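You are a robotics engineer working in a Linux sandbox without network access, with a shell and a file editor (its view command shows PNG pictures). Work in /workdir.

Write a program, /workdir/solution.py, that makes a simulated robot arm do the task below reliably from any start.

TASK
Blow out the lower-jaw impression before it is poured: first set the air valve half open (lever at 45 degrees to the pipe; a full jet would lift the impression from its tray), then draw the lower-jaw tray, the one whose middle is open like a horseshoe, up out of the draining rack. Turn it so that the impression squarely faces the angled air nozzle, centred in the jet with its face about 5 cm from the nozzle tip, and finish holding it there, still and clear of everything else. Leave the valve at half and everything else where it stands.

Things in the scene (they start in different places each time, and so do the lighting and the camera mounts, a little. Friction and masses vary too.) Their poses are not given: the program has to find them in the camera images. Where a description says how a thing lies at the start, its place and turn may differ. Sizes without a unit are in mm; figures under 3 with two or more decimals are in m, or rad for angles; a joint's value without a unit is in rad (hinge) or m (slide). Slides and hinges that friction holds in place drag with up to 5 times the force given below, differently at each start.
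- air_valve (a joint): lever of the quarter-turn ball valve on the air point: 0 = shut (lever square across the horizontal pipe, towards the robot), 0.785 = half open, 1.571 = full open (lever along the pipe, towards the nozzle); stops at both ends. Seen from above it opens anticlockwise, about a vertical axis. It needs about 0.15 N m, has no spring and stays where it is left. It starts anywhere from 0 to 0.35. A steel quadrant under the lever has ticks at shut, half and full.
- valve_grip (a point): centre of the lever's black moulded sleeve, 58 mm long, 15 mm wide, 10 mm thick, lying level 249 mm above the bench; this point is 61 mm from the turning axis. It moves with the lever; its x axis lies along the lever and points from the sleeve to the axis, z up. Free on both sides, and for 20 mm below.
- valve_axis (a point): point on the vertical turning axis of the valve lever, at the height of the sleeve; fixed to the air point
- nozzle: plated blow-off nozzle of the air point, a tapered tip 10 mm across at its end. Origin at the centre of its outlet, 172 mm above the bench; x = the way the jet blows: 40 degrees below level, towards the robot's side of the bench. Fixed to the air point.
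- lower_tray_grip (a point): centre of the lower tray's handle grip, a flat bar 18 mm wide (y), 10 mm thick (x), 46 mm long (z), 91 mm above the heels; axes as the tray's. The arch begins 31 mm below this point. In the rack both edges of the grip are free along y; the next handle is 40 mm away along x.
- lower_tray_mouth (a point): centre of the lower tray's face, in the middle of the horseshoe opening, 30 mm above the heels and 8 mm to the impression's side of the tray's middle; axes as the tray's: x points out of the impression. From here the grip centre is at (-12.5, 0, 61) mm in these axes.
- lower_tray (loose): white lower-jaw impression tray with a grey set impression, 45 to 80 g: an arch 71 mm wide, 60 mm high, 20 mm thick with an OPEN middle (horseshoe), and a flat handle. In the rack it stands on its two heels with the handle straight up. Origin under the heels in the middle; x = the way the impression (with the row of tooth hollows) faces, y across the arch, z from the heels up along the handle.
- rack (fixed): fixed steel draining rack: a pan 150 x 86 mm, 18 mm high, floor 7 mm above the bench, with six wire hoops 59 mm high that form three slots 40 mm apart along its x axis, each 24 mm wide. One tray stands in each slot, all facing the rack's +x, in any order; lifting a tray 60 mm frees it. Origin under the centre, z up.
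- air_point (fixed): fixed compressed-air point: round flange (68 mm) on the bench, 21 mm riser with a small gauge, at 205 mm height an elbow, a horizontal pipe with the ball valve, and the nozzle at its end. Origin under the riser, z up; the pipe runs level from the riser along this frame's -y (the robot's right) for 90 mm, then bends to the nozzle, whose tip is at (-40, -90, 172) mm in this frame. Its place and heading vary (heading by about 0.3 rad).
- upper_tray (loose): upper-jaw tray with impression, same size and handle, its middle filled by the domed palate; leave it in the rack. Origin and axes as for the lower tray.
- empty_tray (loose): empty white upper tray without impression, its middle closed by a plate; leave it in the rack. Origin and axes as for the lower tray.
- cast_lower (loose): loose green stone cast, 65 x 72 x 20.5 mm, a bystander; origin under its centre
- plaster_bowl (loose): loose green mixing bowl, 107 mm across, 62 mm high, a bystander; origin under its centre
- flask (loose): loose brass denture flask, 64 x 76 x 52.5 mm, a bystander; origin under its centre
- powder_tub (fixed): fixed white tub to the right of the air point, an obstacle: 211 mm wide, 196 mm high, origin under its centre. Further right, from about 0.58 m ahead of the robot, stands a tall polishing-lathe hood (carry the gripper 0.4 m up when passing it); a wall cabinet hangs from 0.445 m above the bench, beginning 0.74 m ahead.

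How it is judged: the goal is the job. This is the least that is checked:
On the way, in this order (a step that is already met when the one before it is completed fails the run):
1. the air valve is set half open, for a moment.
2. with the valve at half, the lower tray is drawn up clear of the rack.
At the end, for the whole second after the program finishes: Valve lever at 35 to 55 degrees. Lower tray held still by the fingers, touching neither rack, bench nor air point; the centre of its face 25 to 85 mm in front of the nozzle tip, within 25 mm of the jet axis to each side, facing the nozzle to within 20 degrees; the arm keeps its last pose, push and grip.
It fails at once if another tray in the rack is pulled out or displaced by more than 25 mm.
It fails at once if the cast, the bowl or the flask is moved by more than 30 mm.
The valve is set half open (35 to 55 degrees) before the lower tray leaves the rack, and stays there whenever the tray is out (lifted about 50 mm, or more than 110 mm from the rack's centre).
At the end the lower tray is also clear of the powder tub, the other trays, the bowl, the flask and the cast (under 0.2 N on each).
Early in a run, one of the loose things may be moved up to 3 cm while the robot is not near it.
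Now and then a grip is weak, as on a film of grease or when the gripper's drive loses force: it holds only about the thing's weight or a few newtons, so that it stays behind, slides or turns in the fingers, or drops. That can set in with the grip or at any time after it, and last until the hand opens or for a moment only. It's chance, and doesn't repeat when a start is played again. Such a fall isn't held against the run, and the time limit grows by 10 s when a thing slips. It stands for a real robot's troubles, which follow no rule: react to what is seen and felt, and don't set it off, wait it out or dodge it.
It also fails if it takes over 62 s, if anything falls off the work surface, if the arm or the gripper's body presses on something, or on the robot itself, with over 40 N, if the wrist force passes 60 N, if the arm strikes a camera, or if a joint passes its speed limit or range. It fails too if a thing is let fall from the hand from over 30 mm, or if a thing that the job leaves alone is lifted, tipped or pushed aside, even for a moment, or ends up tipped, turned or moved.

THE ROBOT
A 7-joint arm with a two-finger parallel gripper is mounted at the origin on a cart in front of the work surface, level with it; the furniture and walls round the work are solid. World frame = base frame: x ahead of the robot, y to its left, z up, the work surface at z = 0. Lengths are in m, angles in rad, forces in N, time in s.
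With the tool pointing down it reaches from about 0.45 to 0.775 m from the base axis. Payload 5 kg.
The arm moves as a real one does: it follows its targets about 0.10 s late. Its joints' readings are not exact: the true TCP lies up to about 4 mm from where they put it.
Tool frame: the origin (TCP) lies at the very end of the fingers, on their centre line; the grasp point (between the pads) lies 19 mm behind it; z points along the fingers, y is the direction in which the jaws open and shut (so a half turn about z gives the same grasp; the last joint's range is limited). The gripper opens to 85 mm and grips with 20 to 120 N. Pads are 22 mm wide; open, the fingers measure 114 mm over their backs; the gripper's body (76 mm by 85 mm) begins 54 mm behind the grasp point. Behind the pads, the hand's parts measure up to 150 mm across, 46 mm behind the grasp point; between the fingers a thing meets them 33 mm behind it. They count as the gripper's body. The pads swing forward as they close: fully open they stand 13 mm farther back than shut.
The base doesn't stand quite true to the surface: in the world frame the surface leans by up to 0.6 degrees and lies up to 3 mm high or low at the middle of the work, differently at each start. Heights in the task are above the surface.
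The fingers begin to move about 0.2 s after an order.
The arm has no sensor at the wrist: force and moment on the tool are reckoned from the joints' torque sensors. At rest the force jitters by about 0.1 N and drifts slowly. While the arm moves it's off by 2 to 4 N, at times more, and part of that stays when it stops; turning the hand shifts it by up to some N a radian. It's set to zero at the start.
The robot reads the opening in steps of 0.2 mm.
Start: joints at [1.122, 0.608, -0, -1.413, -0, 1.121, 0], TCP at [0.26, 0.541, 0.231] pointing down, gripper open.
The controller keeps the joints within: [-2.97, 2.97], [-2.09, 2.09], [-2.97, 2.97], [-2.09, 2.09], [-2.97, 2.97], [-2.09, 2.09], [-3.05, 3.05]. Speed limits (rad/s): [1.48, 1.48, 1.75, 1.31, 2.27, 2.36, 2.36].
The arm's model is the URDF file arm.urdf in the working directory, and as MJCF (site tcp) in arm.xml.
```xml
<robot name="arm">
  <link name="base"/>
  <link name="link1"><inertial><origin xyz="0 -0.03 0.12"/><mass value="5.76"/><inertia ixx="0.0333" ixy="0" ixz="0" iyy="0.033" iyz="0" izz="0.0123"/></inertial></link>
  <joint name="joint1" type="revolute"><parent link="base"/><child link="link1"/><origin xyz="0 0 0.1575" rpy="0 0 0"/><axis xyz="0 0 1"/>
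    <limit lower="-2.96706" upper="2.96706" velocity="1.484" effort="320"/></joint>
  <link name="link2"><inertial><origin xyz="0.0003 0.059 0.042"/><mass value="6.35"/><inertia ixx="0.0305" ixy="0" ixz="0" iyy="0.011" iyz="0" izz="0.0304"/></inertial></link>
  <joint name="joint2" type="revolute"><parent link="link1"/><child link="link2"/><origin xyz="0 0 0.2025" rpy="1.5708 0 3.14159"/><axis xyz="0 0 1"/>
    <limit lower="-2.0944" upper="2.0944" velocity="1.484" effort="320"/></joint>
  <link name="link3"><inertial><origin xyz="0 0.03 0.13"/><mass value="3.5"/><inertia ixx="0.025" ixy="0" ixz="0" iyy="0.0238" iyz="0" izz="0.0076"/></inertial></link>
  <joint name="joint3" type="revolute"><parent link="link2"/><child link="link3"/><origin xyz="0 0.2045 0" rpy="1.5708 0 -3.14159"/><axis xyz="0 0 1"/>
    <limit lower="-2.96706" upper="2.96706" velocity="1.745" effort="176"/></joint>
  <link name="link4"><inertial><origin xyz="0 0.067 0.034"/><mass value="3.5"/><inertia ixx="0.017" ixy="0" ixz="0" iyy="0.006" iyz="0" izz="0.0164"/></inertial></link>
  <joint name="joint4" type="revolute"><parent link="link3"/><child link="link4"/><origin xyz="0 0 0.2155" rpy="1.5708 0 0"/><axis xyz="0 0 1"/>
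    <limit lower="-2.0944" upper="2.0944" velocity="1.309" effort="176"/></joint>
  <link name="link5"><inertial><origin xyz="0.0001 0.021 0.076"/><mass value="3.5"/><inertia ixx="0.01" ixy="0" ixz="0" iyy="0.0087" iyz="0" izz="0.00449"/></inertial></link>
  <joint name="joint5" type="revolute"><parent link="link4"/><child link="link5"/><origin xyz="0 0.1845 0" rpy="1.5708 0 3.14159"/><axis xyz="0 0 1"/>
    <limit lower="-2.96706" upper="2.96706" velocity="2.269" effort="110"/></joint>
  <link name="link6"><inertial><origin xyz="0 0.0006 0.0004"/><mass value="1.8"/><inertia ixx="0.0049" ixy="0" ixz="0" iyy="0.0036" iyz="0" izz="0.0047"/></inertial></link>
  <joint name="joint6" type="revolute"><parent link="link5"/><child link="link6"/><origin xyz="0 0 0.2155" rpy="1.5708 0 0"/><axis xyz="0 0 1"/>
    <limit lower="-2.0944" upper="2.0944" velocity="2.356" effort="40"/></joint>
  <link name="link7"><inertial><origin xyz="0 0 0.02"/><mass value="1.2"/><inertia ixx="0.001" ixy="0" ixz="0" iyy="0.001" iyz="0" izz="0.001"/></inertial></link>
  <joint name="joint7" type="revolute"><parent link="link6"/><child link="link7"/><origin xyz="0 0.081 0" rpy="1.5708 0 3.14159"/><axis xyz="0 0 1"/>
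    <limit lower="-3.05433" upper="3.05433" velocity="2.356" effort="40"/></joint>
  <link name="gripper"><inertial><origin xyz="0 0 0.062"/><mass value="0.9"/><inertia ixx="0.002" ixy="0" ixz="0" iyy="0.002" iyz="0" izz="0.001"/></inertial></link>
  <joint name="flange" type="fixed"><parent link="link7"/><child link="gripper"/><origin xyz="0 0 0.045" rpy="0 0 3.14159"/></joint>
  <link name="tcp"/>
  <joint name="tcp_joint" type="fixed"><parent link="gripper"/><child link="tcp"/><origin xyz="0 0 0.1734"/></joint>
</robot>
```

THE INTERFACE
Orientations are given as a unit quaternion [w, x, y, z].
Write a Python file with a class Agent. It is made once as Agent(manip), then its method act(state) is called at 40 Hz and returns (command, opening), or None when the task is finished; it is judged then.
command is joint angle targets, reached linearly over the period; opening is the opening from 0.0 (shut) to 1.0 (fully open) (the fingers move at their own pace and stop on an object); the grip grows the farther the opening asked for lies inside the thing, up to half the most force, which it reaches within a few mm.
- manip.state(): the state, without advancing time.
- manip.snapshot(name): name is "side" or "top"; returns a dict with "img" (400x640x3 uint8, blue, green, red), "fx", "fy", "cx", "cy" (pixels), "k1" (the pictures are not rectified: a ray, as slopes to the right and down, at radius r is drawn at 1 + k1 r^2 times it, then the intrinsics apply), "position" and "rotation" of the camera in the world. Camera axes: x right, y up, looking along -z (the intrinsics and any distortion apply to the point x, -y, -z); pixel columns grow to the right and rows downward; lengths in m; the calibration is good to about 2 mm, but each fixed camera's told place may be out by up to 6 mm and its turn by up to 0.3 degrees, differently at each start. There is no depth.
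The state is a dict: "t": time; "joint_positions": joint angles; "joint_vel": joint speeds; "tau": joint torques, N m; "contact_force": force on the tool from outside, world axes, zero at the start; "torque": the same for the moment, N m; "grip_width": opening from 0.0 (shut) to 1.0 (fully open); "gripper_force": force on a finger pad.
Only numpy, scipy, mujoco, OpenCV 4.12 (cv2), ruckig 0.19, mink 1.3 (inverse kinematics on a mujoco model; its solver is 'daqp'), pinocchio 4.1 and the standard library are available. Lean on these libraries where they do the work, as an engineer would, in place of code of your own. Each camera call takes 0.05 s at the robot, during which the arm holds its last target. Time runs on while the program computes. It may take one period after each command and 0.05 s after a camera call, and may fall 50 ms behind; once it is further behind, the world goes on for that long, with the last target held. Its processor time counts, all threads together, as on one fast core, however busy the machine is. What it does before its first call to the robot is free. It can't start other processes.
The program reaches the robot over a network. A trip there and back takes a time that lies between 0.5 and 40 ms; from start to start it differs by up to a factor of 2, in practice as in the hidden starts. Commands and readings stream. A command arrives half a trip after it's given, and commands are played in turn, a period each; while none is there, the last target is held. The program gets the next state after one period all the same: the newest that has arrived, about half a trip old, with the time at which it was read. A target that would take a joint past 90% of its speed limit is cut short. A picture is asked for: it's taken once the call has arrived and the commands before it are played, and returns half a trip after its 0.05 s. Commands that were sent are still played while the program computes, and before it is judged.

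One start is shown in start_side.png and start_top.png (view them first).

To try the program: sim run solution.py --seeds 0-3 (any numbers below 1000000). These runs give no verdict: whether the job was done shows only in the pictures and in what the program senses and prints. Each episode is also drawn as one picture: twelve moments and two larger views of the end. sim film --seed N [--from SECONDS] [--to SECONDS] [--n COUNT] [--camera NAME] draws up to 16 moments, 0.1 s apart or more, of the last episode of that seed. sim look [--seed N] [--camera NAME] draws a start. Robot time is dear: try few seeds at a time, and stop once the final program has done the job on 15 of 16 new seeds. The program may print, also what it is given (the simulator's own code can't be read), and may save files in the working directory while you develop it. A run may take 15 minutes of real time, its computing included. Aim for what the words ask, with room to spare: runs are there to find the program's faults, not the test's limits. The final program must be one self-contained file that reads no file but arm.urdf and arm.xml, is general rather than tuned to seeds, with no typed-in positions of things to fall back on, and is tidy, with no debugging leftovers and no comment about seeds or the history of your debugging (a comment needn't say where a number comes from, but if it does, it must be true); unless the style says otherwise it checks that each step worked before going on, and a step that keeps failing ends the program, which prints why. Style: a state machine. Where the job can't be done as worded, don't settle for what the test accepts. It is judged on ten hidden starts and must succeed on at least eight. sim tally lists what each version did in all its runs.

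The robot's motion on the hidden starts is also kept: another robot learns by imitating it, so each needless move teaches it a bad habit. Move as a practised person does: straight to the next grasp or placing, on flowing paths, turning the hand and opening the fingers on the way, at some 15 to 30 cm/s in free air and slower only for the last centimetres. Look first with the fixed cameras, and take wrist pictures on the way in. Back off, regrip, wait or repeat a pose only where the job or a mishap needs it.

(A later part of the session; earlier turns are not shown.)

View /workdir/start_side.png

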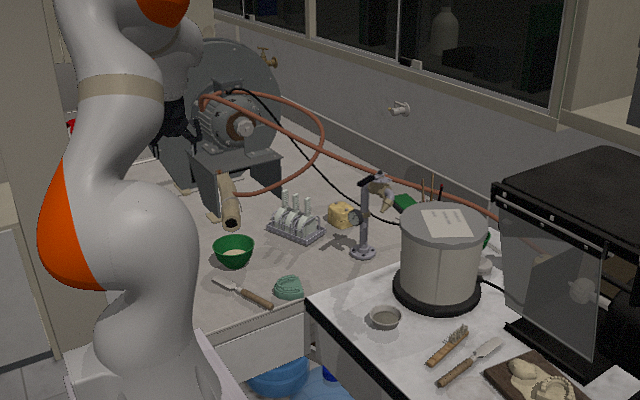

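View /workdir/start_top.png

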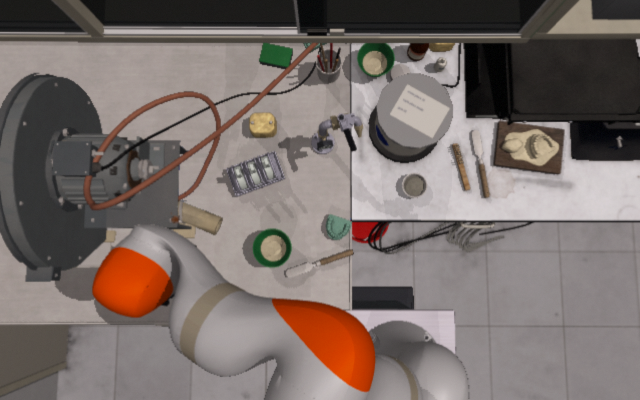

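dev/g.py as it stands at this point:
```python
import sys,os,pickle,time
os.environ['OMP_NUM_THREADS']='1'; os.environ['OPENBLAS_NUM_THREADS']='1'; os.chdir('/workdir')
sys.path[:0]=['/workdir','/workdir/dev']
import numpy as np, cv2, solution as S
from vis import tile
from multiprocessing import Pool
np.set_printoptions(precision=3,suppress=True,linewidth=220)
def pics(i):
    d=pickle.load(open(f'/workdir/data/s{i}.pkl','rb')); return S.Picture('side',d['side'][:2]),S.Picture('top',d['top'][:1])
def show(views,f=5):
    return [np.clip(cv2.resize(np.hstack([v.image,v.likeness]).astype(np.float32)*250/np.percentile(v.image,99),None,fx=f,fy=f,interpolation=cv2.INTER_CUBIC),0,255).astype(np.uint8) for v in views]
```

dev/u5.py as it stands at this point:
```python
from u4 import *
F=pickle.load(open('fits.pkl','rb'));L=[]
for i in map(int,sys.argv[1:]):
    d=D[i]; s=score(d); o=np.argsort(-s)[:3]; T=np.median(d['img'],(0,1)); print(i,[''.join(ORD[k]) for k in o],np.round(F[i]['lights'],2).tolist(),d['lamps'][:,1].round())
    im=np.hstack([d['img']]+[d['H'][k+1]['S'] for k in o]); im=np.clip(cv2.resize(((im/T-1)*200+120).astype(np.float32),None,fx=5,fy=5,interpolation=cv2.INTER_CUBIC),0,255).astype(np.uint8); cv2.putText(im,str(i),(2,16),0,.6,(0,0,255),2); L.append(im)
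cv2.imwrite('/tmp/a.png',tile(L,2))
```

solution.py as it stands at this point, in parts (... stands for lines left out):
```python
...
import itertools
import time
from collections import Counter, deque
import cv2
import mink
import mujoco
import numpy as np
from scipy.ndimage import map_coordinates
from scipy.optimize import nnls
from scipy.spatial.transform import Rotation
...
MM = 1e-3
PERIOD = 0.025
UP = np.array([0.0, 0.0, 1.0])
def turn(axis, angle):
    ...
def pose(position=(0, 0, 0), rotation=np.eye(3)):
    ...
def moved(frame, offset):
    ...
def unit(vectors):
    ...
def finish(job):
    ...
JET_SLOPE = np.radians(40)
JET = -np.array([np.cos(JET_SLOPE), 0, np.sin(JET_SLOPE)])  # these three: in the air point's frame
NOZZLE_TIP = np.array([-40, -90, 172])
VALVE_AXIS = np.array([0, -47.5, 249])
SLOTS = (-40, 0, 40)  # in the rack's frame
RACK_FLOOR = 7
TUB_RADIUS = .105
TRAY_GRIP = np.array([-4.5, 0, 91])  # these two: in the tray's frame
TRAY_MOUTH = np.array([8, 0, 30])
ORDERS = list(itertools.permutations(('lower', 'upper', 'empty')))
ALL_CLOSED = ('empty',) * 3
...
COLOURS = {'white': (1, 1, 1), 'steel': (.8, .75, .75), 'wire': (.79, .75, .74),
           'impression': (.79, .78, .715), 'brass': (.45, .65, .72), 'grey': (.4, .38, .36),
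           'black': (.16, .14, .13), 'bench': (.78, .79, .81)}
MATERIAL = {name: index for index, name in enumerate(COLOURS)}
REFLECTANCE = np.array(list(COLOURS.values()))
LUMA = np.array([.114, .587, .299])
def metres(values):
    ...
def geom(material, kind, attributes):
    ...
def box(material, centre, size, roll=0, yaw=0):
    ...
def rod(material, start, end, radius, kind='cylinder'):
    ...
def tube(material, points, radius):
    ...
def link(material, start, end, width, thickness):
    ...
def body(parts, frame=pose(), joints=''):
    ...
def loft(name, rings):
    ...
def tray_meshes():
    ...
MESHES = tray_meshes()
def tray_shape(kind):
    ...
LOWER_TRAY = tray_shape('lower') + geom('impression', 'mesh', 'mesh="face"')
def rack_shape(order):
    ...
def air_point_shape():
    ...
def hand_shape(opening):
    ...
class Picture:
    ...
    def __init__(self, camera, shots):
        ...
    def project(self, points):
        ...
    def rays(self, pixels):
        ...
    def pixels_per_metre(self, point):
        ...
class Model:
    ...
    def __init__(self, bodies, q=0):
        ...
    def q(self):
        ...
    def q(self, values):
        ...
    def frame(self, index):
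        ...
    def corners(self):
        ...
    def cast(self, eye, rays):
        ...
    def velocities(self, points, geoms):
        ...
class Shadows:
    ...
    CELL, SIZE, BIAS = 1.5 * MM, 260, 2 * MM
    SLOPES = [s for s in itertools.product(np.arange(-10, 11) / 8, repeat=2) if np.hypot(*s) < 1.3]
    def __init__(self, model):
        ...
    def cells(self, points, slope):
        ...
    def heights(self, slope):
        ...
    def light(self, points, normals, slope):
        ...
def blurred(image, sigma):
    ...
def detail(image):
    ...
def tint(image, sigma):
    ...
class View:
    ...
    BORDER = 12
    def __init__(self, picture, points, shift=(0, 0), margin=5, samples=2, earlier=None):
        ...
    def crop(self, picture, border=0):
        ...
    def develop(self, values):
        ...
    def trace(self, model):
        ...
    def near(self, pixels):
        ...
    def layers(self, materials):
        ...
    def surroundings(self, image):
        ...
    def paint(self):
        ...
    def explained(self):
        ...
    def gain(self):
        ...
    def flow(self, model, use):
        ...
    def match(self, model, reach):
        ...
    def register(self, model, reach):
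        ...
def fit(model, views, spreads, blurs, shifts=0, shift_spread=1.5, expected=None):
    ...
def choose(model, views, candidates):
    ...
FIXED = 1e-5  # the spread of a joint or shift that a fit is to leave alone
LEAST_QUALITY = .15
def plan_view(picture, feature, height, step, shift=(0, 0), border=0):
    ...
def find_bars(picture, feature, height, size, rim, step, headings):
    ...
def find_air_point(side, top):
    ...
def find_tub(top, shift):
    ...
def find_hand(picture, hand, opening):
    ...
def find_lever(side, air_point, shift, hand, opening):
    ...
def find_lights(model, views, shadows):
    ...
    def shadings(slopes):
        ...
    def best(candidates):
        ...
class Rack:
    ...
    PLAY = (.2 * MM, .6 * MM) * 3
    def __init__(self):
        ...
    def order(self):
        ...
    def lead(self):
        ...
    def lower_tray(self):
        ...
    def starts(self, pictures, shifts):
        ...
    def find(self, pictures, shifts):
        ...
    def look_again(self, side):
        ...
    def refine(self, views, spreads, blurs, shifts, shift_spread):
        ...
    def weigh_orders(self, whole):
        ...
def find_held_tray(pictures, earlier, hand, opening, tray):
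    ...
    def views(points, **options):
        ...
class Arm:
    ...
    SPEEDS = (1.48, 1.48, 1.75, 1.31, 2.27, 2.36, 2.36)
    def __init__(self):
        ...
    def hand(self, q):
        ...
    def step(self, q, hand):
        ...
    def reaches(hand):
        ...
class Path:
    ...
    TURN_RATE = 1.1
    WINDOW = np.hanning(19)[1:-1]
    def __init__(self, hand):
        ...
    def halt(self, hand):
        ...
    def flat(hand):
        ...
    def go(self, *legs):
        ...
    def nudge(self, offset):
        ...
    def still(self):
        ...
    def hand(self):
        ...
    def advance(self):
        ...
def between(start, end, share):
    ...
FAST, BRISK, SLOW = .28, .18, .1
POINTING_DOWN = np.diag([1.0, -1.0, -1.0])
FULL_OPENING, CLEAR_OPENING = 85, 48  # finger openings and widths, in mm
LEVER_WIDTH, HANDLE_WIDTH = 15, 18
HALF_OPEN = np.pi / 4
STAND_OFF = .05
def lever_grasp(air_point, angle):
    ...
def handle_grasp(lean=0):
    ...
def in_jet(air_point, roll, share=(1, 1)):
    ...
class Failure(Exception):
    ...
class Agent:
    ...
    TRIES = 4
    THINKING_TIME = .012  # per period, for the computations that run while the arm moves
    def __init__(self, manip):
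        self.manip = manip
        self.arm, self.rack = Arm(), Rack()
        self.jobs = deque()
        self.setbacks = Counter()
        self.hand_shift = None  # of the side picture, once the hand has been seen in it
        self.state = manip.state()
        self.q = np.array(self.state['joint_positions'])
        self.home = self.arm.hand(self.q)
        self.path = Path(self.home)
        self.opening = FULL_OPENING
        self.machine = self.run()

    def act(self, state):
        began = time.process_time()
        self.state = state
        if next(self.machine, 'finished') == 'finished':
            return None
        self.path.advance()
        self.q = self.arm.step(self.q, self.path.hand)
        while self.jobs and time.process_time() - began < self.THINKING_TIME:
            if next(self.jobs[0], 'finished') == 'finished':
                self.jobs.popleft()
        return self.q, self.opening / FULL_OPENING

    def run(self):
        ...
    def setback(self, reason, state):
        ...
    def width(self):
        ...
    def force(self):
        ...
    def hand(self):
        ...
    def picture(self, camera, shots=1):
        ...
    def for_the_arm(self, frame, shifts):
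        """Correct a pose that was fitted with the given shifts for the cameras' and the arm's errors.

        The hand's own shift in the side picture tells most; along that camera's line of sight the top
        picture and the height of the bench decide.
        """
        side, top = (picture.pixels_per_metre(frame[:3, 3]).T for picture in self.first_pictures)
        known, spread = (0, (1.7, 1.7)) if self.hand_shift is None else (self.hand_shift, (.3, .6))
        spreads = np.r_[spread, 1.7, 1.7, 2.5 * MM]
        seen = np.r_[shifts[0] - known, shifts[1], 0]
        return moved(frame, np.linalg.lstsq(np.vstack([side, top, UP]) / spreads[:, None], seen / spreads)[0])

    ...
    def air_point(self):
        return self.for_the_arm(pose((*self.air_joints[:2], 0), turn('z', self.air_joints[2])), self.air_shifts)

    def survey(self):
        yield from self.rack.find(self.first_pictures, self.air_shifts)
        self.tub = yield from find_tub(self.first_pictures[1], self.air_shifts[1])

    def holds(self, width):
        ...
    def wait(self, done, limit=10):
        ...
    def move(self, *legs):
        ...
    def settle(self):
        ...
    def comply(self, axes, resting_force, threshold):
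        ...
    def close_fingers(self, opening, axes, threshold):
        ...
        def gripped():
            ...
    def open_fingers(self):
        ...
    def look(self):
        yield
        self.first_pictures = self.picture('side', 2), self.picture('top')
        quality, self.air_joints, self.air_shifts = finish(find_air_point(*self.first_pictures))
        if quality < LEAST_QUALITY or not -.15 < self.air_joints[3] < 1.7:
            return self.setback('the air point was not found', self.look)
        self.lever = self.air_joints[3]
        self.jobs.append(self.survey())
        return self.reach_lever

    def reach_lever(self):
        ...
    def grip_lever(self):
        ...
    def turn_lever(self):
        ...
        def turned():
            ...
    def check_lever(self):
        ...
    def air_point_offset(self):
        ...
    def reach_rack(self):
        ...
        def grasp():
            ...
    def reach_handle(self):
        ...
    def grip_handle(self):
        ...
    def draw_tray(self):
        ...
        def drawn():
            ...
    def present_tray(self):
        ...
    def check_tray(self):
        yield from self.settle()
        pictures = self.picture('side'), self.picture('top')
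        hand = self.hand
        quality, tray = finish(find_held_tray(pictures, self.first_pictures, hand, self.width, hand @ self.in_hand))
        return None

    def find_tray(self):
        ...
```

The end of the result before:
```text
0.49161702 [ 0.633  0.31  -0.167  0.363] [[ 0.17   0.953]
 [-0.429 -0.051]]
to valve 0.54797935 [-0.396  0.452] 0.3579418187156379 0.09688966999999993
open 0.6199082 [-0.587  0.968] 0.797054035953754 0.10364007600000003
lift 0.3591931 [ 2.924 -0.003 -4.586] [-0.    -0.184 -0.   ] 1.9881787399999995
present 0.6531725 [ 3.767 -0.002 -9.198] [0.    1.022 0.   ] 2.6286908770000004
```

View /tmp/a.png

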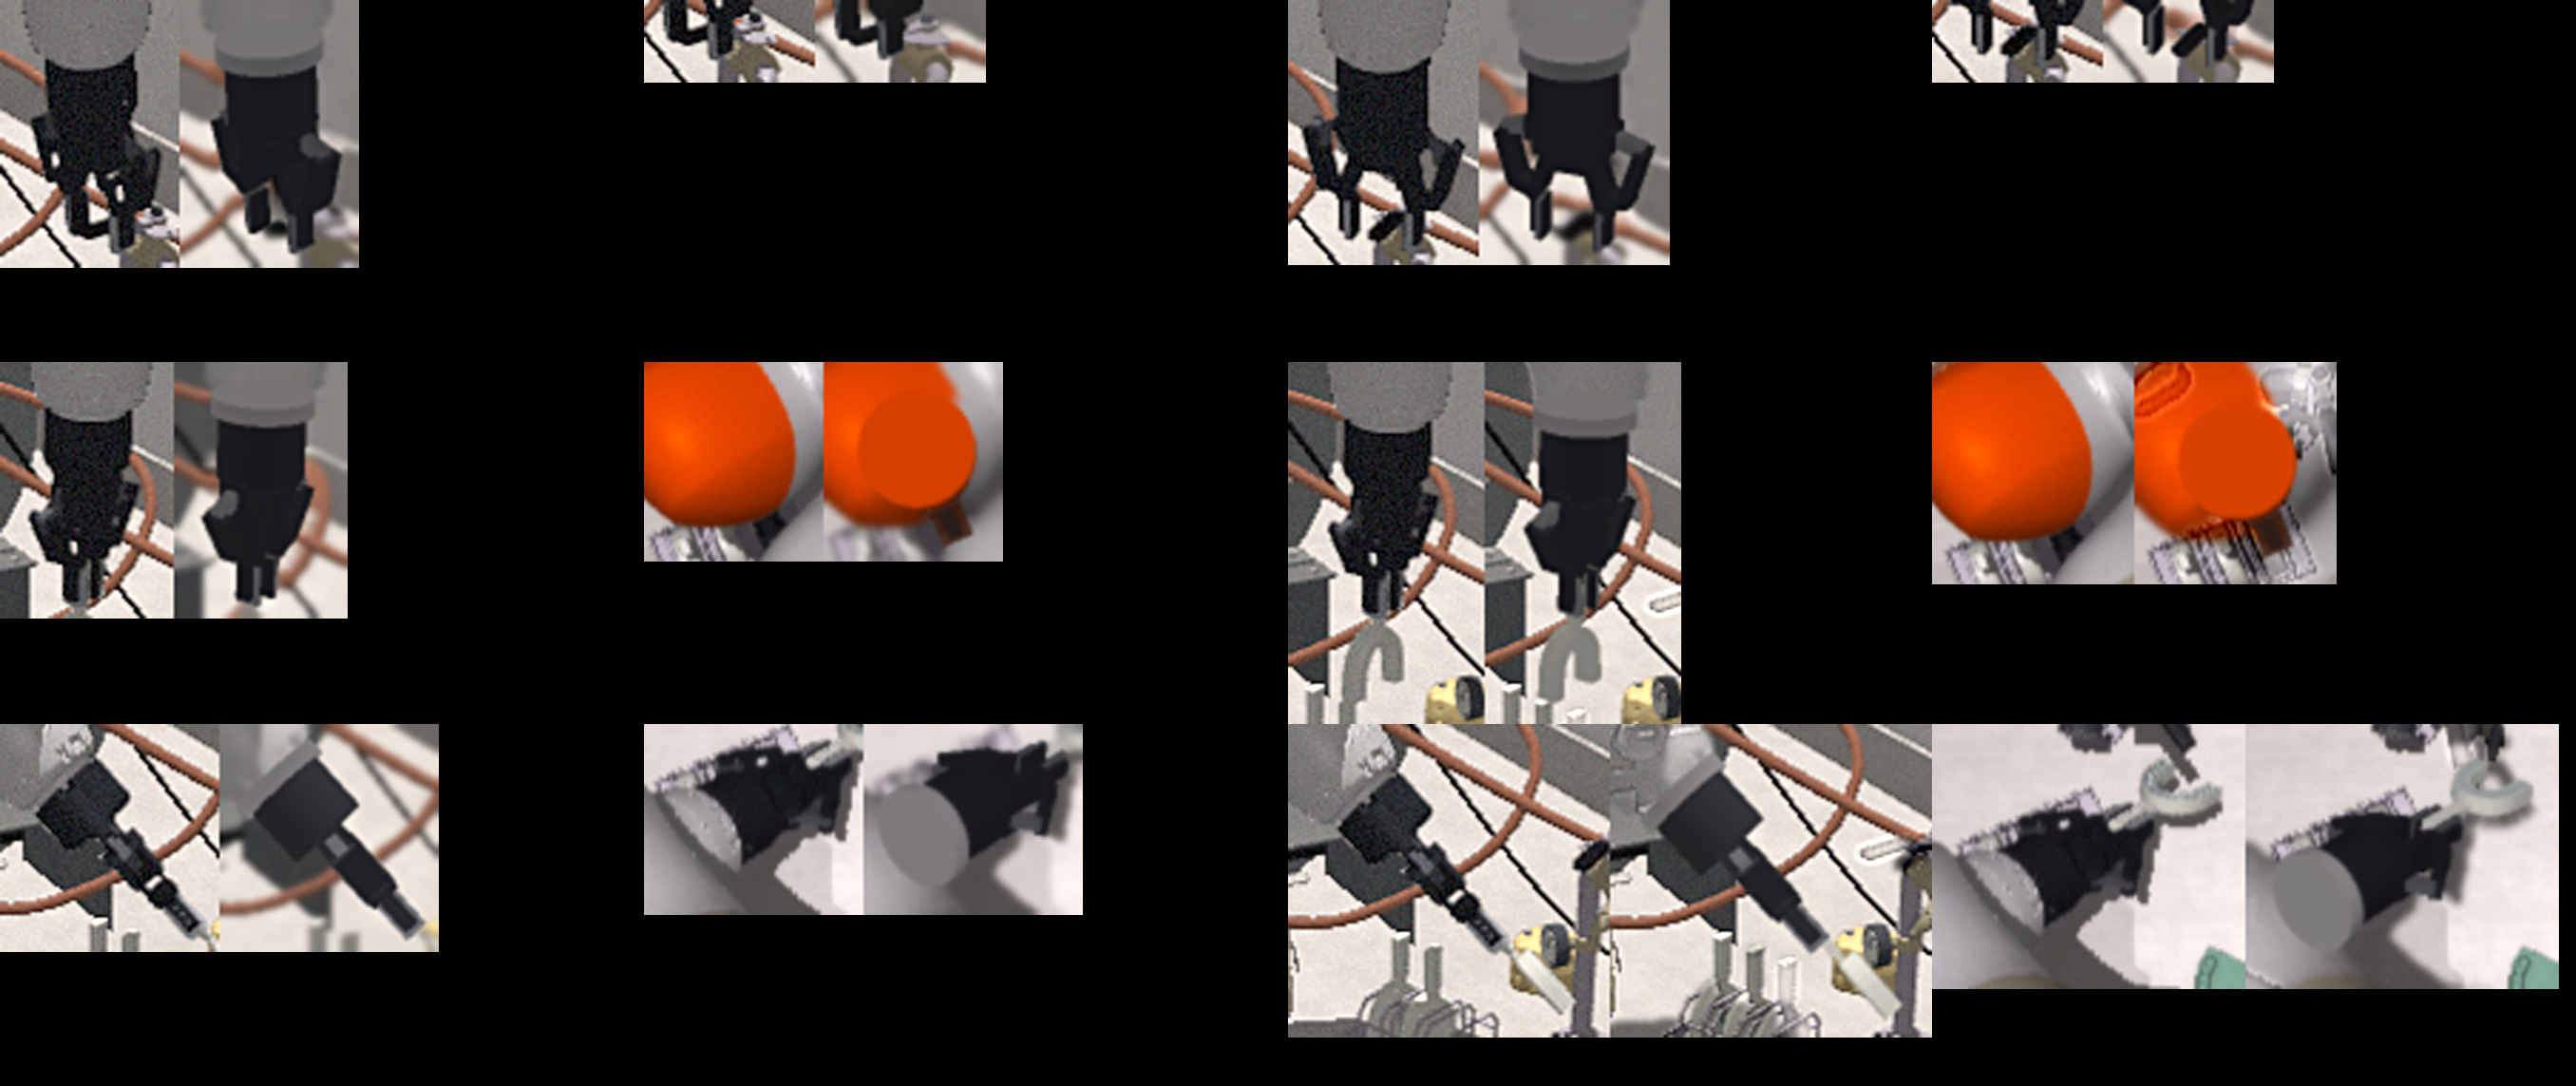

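```bash
cd /workdir && export OMP_NUM_THREADS=1 && python - <<'E'
s=open('solution.py').read()
i=s.index("        quality, tray = finish(find_held_tray"); j=s.index("        return None\n",i)
s=s[:i]+s[j:]
open('solution.py','w').write(s)
E
cat > dev/logged.py <<'E'
# The program with a recorder round it: states, commands and pictures go to data/run_*.pkl.
import sys,pickle,time,os; sys.path.insert(0,'/workdir')
import numpy as np, solution as S
class Tap:
    def __init__(s,m,a): s.m,s.a=m,a
    def state(s): return s.m.state()
    def snapshot(s,n):
        r=s.m.snapshot(n); s.a.shots.append((s.a.name,n,s.m.state(),r)); return r
class Agent(S.Agent):
    def __init__(s,m):
        s.shots,s.log,s.name=[],[],''
        for n in [n for n in dir(S.Agent) if n.split('_')[0] in('look','reach','grip','turn','check','draw','present','find','stand','put','lift','pick','return')]:
            def wrap(f,n=n):
                def g():
                    s.name=n; print(f'{s.state["t"]:.2f} {n} w={s.width:.1f} lever={getattr(s,"lever",0):.3f} jobs={len(s.jobs)}'); return (yield from f())
                g.__name__=n; return g
            setattr(s,n,wrap(getattr(s,n)))
        super().__init__(Tap(m,s))
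    def act(s,st):
        t=time.process_time(); r=super().act(st); s.log.append((s.name,st,s.q.copy(),s.opening,time.process_time()-t,s.path.hand))
        if r is None:
            k=s.rack; print('air',s.air_joints.round(3),'order',k.order,'lead %.0f q %.2f'%(k.lead,k.quality),'hand',s.hand_shift)
            keep={n:getattr(s,n,None) for n in('air_joints','air_shifts','hand_shift','tub','in_hand','grasp')}
            keep.update(rack={n:getattr(k,n) for n in('q','shifts','lights','evidence','quality')})
            name='data/run_%d_%d.pkl'%(time.time()%1e6,os.getpid()); print(name); pickle.dump((s.log,s.shots,keep),open(name,'wb'))
        return r
E
sim run dev/logged.py --seeds 56,76
```

```text
seed 56: ran (14.61 s, 0.27 s of it while the program computed)
  peaks (forces smoothed over 0.04 s; joint_speed as a share of its limit): {'wrist_N': 13.58, 'joint_speed': 0.67}
  printed:
    0.00 look w=85.1 lever=0.000 jobs=0
    0.28 reach_lever w=85.1 lever=0.170 jobs=1
    2.77 grip_lever w=47.9 lever=0.170 jobs=1
    3.71 turn_lever w=14.3 lever=0.170 jobs=2
    4.63 check_lever w=14.3 lever=0.170 jobs=2
    5.21 reach_rack w=47.9 lever=0.789 jobs=2
    7.18 reach_handle w=47.9 lever=0.789 jobs=0
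    8.11 grip_handle w=47.9 lever=0.789 jobs=0
    8.88 draw_tray w=17.1 lever=0.789 jobs=0
    9.76 present_tray w=17.1 lever=0.789 jobs=0
    12.56 check_tray w=17.1 lever=0.789 jobs=0
    Done: the valve is half open and the lower tray is held in the jet.
    air [0.629 0.22  0.005 0.17 ] order ('upper', 'lower', 'empty') lead 20 q 0.59 hand [-0.03688761  0.63710553]
    data/run_223581_6964.pkl
seed 76: ran (14.13 s, 0.34 s of it while the program computed)
  peaks (forces smoothed over 0.04 s; joint_speed as a share of its limit): {'wrist_N': 19.4, 'joint_speed': 0.83}
  printed:
    0.00 look w=85.1 lever=0.000 jobs=0
    0.28 reach_lever w=85.1 lever=0.116 jobs=1
    3.08 grip_lever w=47.9 lever=0.116 jobs=1
    4.03 turn_lever w=14.5 lever=0.116 jobs=2
    5.03 check_lever w=14.3 lever=0.116 jobs=2
    5.61 reach_rack w=47.9 lever=0.779 jobs=2
    6.88 reach_handle w=47.9 lever=0.779 jobs=0
    7.83 grip_handle w=47.9 lever=0.779 jobs=0
    8.61 draw_tray w=17.1 lever=0.779 jobs=0
    9.48 present_tray w=17.1 lever=0.779 jobs=0
    12.03 check_tray w=17.1 lever=0.779 jobs=0
    Done: the valve is half open and the lower tray is held in the jet.
    air [0.665 0.212 0.26  0.116] order ('empty', 'lower', 'upper') lead 112 q 0.63 hand [1.83194595 2.22920803]
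    data/run_223578_6965.pkl
seed 56 drawn, picture: /workdir/pics/film_16_56.png
seed 76 drawn, picture: /workdir/pics/film_16_76.png
2 run
```

View /workdir/pics/film_16_76.png

```bash
cd /workdir && export OMP_NUM_THREADS=1 && cat > dev/plot.py <<'E'
from g import *
import glob
arm=S.Arm()
def plot(fn,W=1500):
    log,shots,keep=pickle.load(open(fn,'rb')); t=np.array([l[1]['t'] for l in log]); H=np.array([arm.hand(l[1]['joint_positions']) for l in log])
    v=np.linalg.norm(np.gradient(H[:,:3,3],axis=0),axis=1)/np.gradient(t).clip(.01)
    rows=[('F',np.array([l[1]['contact_force'] for l in log]),-20,20),('grip/w',np.array([(l[1]['gripper_force'],l[1]['grip_width']*85,l[3]) for l in log]),0,90),('v z cpu*10',np.c_[v,H[:,2,3],[l[4]*10 for l in log]],0,.4)]
    im=np.full((420,W,3),255,np.uint8); X=(t/t[-1]*(W-1))
    for k,(n,Y,lo,hi) in enumerate(rows):
        y=lambda a:k*140+135-(np.clip(a,lo,hi)-lo)/(hi-lo)*130
        for g in np.linspace(lo,hi,5): cv2.line(im,(0,int(y(g))),(W,int(y(g))),(220,220,220)); cv2.putText(im,'%g'%round(g,2),(0,int(y(g))),0,.35,0)
        for c,col in enumerate([(0,0,255),(0,160,0),(255,0,0)]): cv2.polylines(im,[np.c_[X,y(Y[:,c])].astype(np.int32)],False,col)
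    for i in range(1,len(log)):
        if log[i][0]!=log[i-1][0]: cv2.line(im,(int(X[i]),0),(int(X[i]),420),(150,150,150)); cv2.putText(im,log[i][0],(int(X[i]),10+10*(i%3)),0,.4,0)
    return im
if __name__=='__main__':
    fs=sorted(glob.glob('data/run_*.pkl')); fs=fs[-int(sys.argv[1]):] if sys.argv[1].isdigit() else sys.argv[1:]
    cv2.imwrite('/tmp/a.png',np.vstack([plot(f) for f in fs])); print(fs)
E
python dev/plot.py 2
```

View /tmp/a.png

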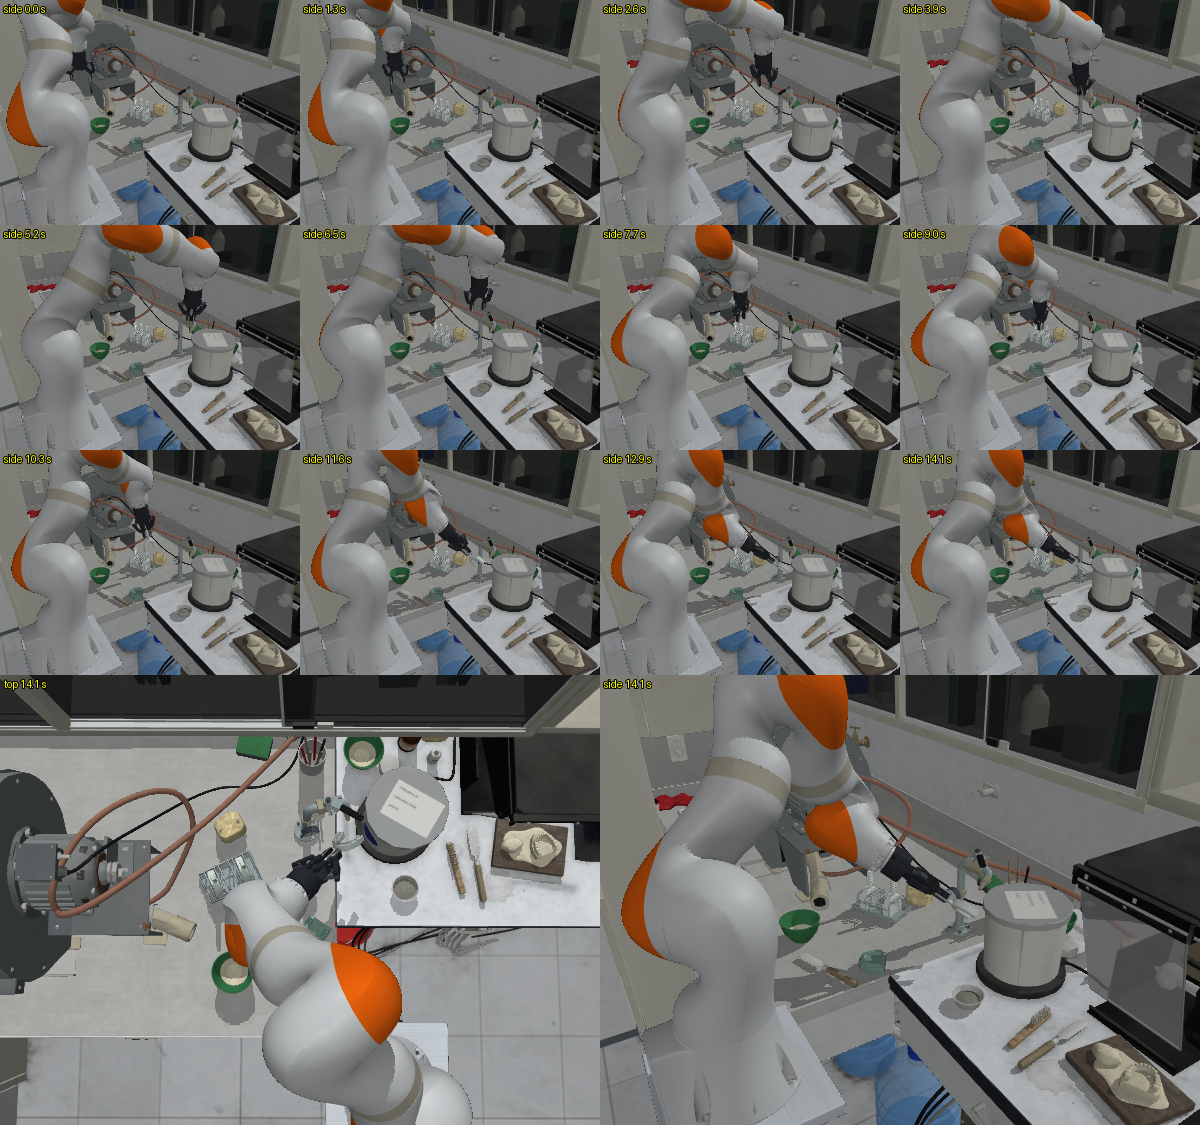

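```text
['data/run_223578_6965.pkl', 'data/run_223581_6964.pkl']
```

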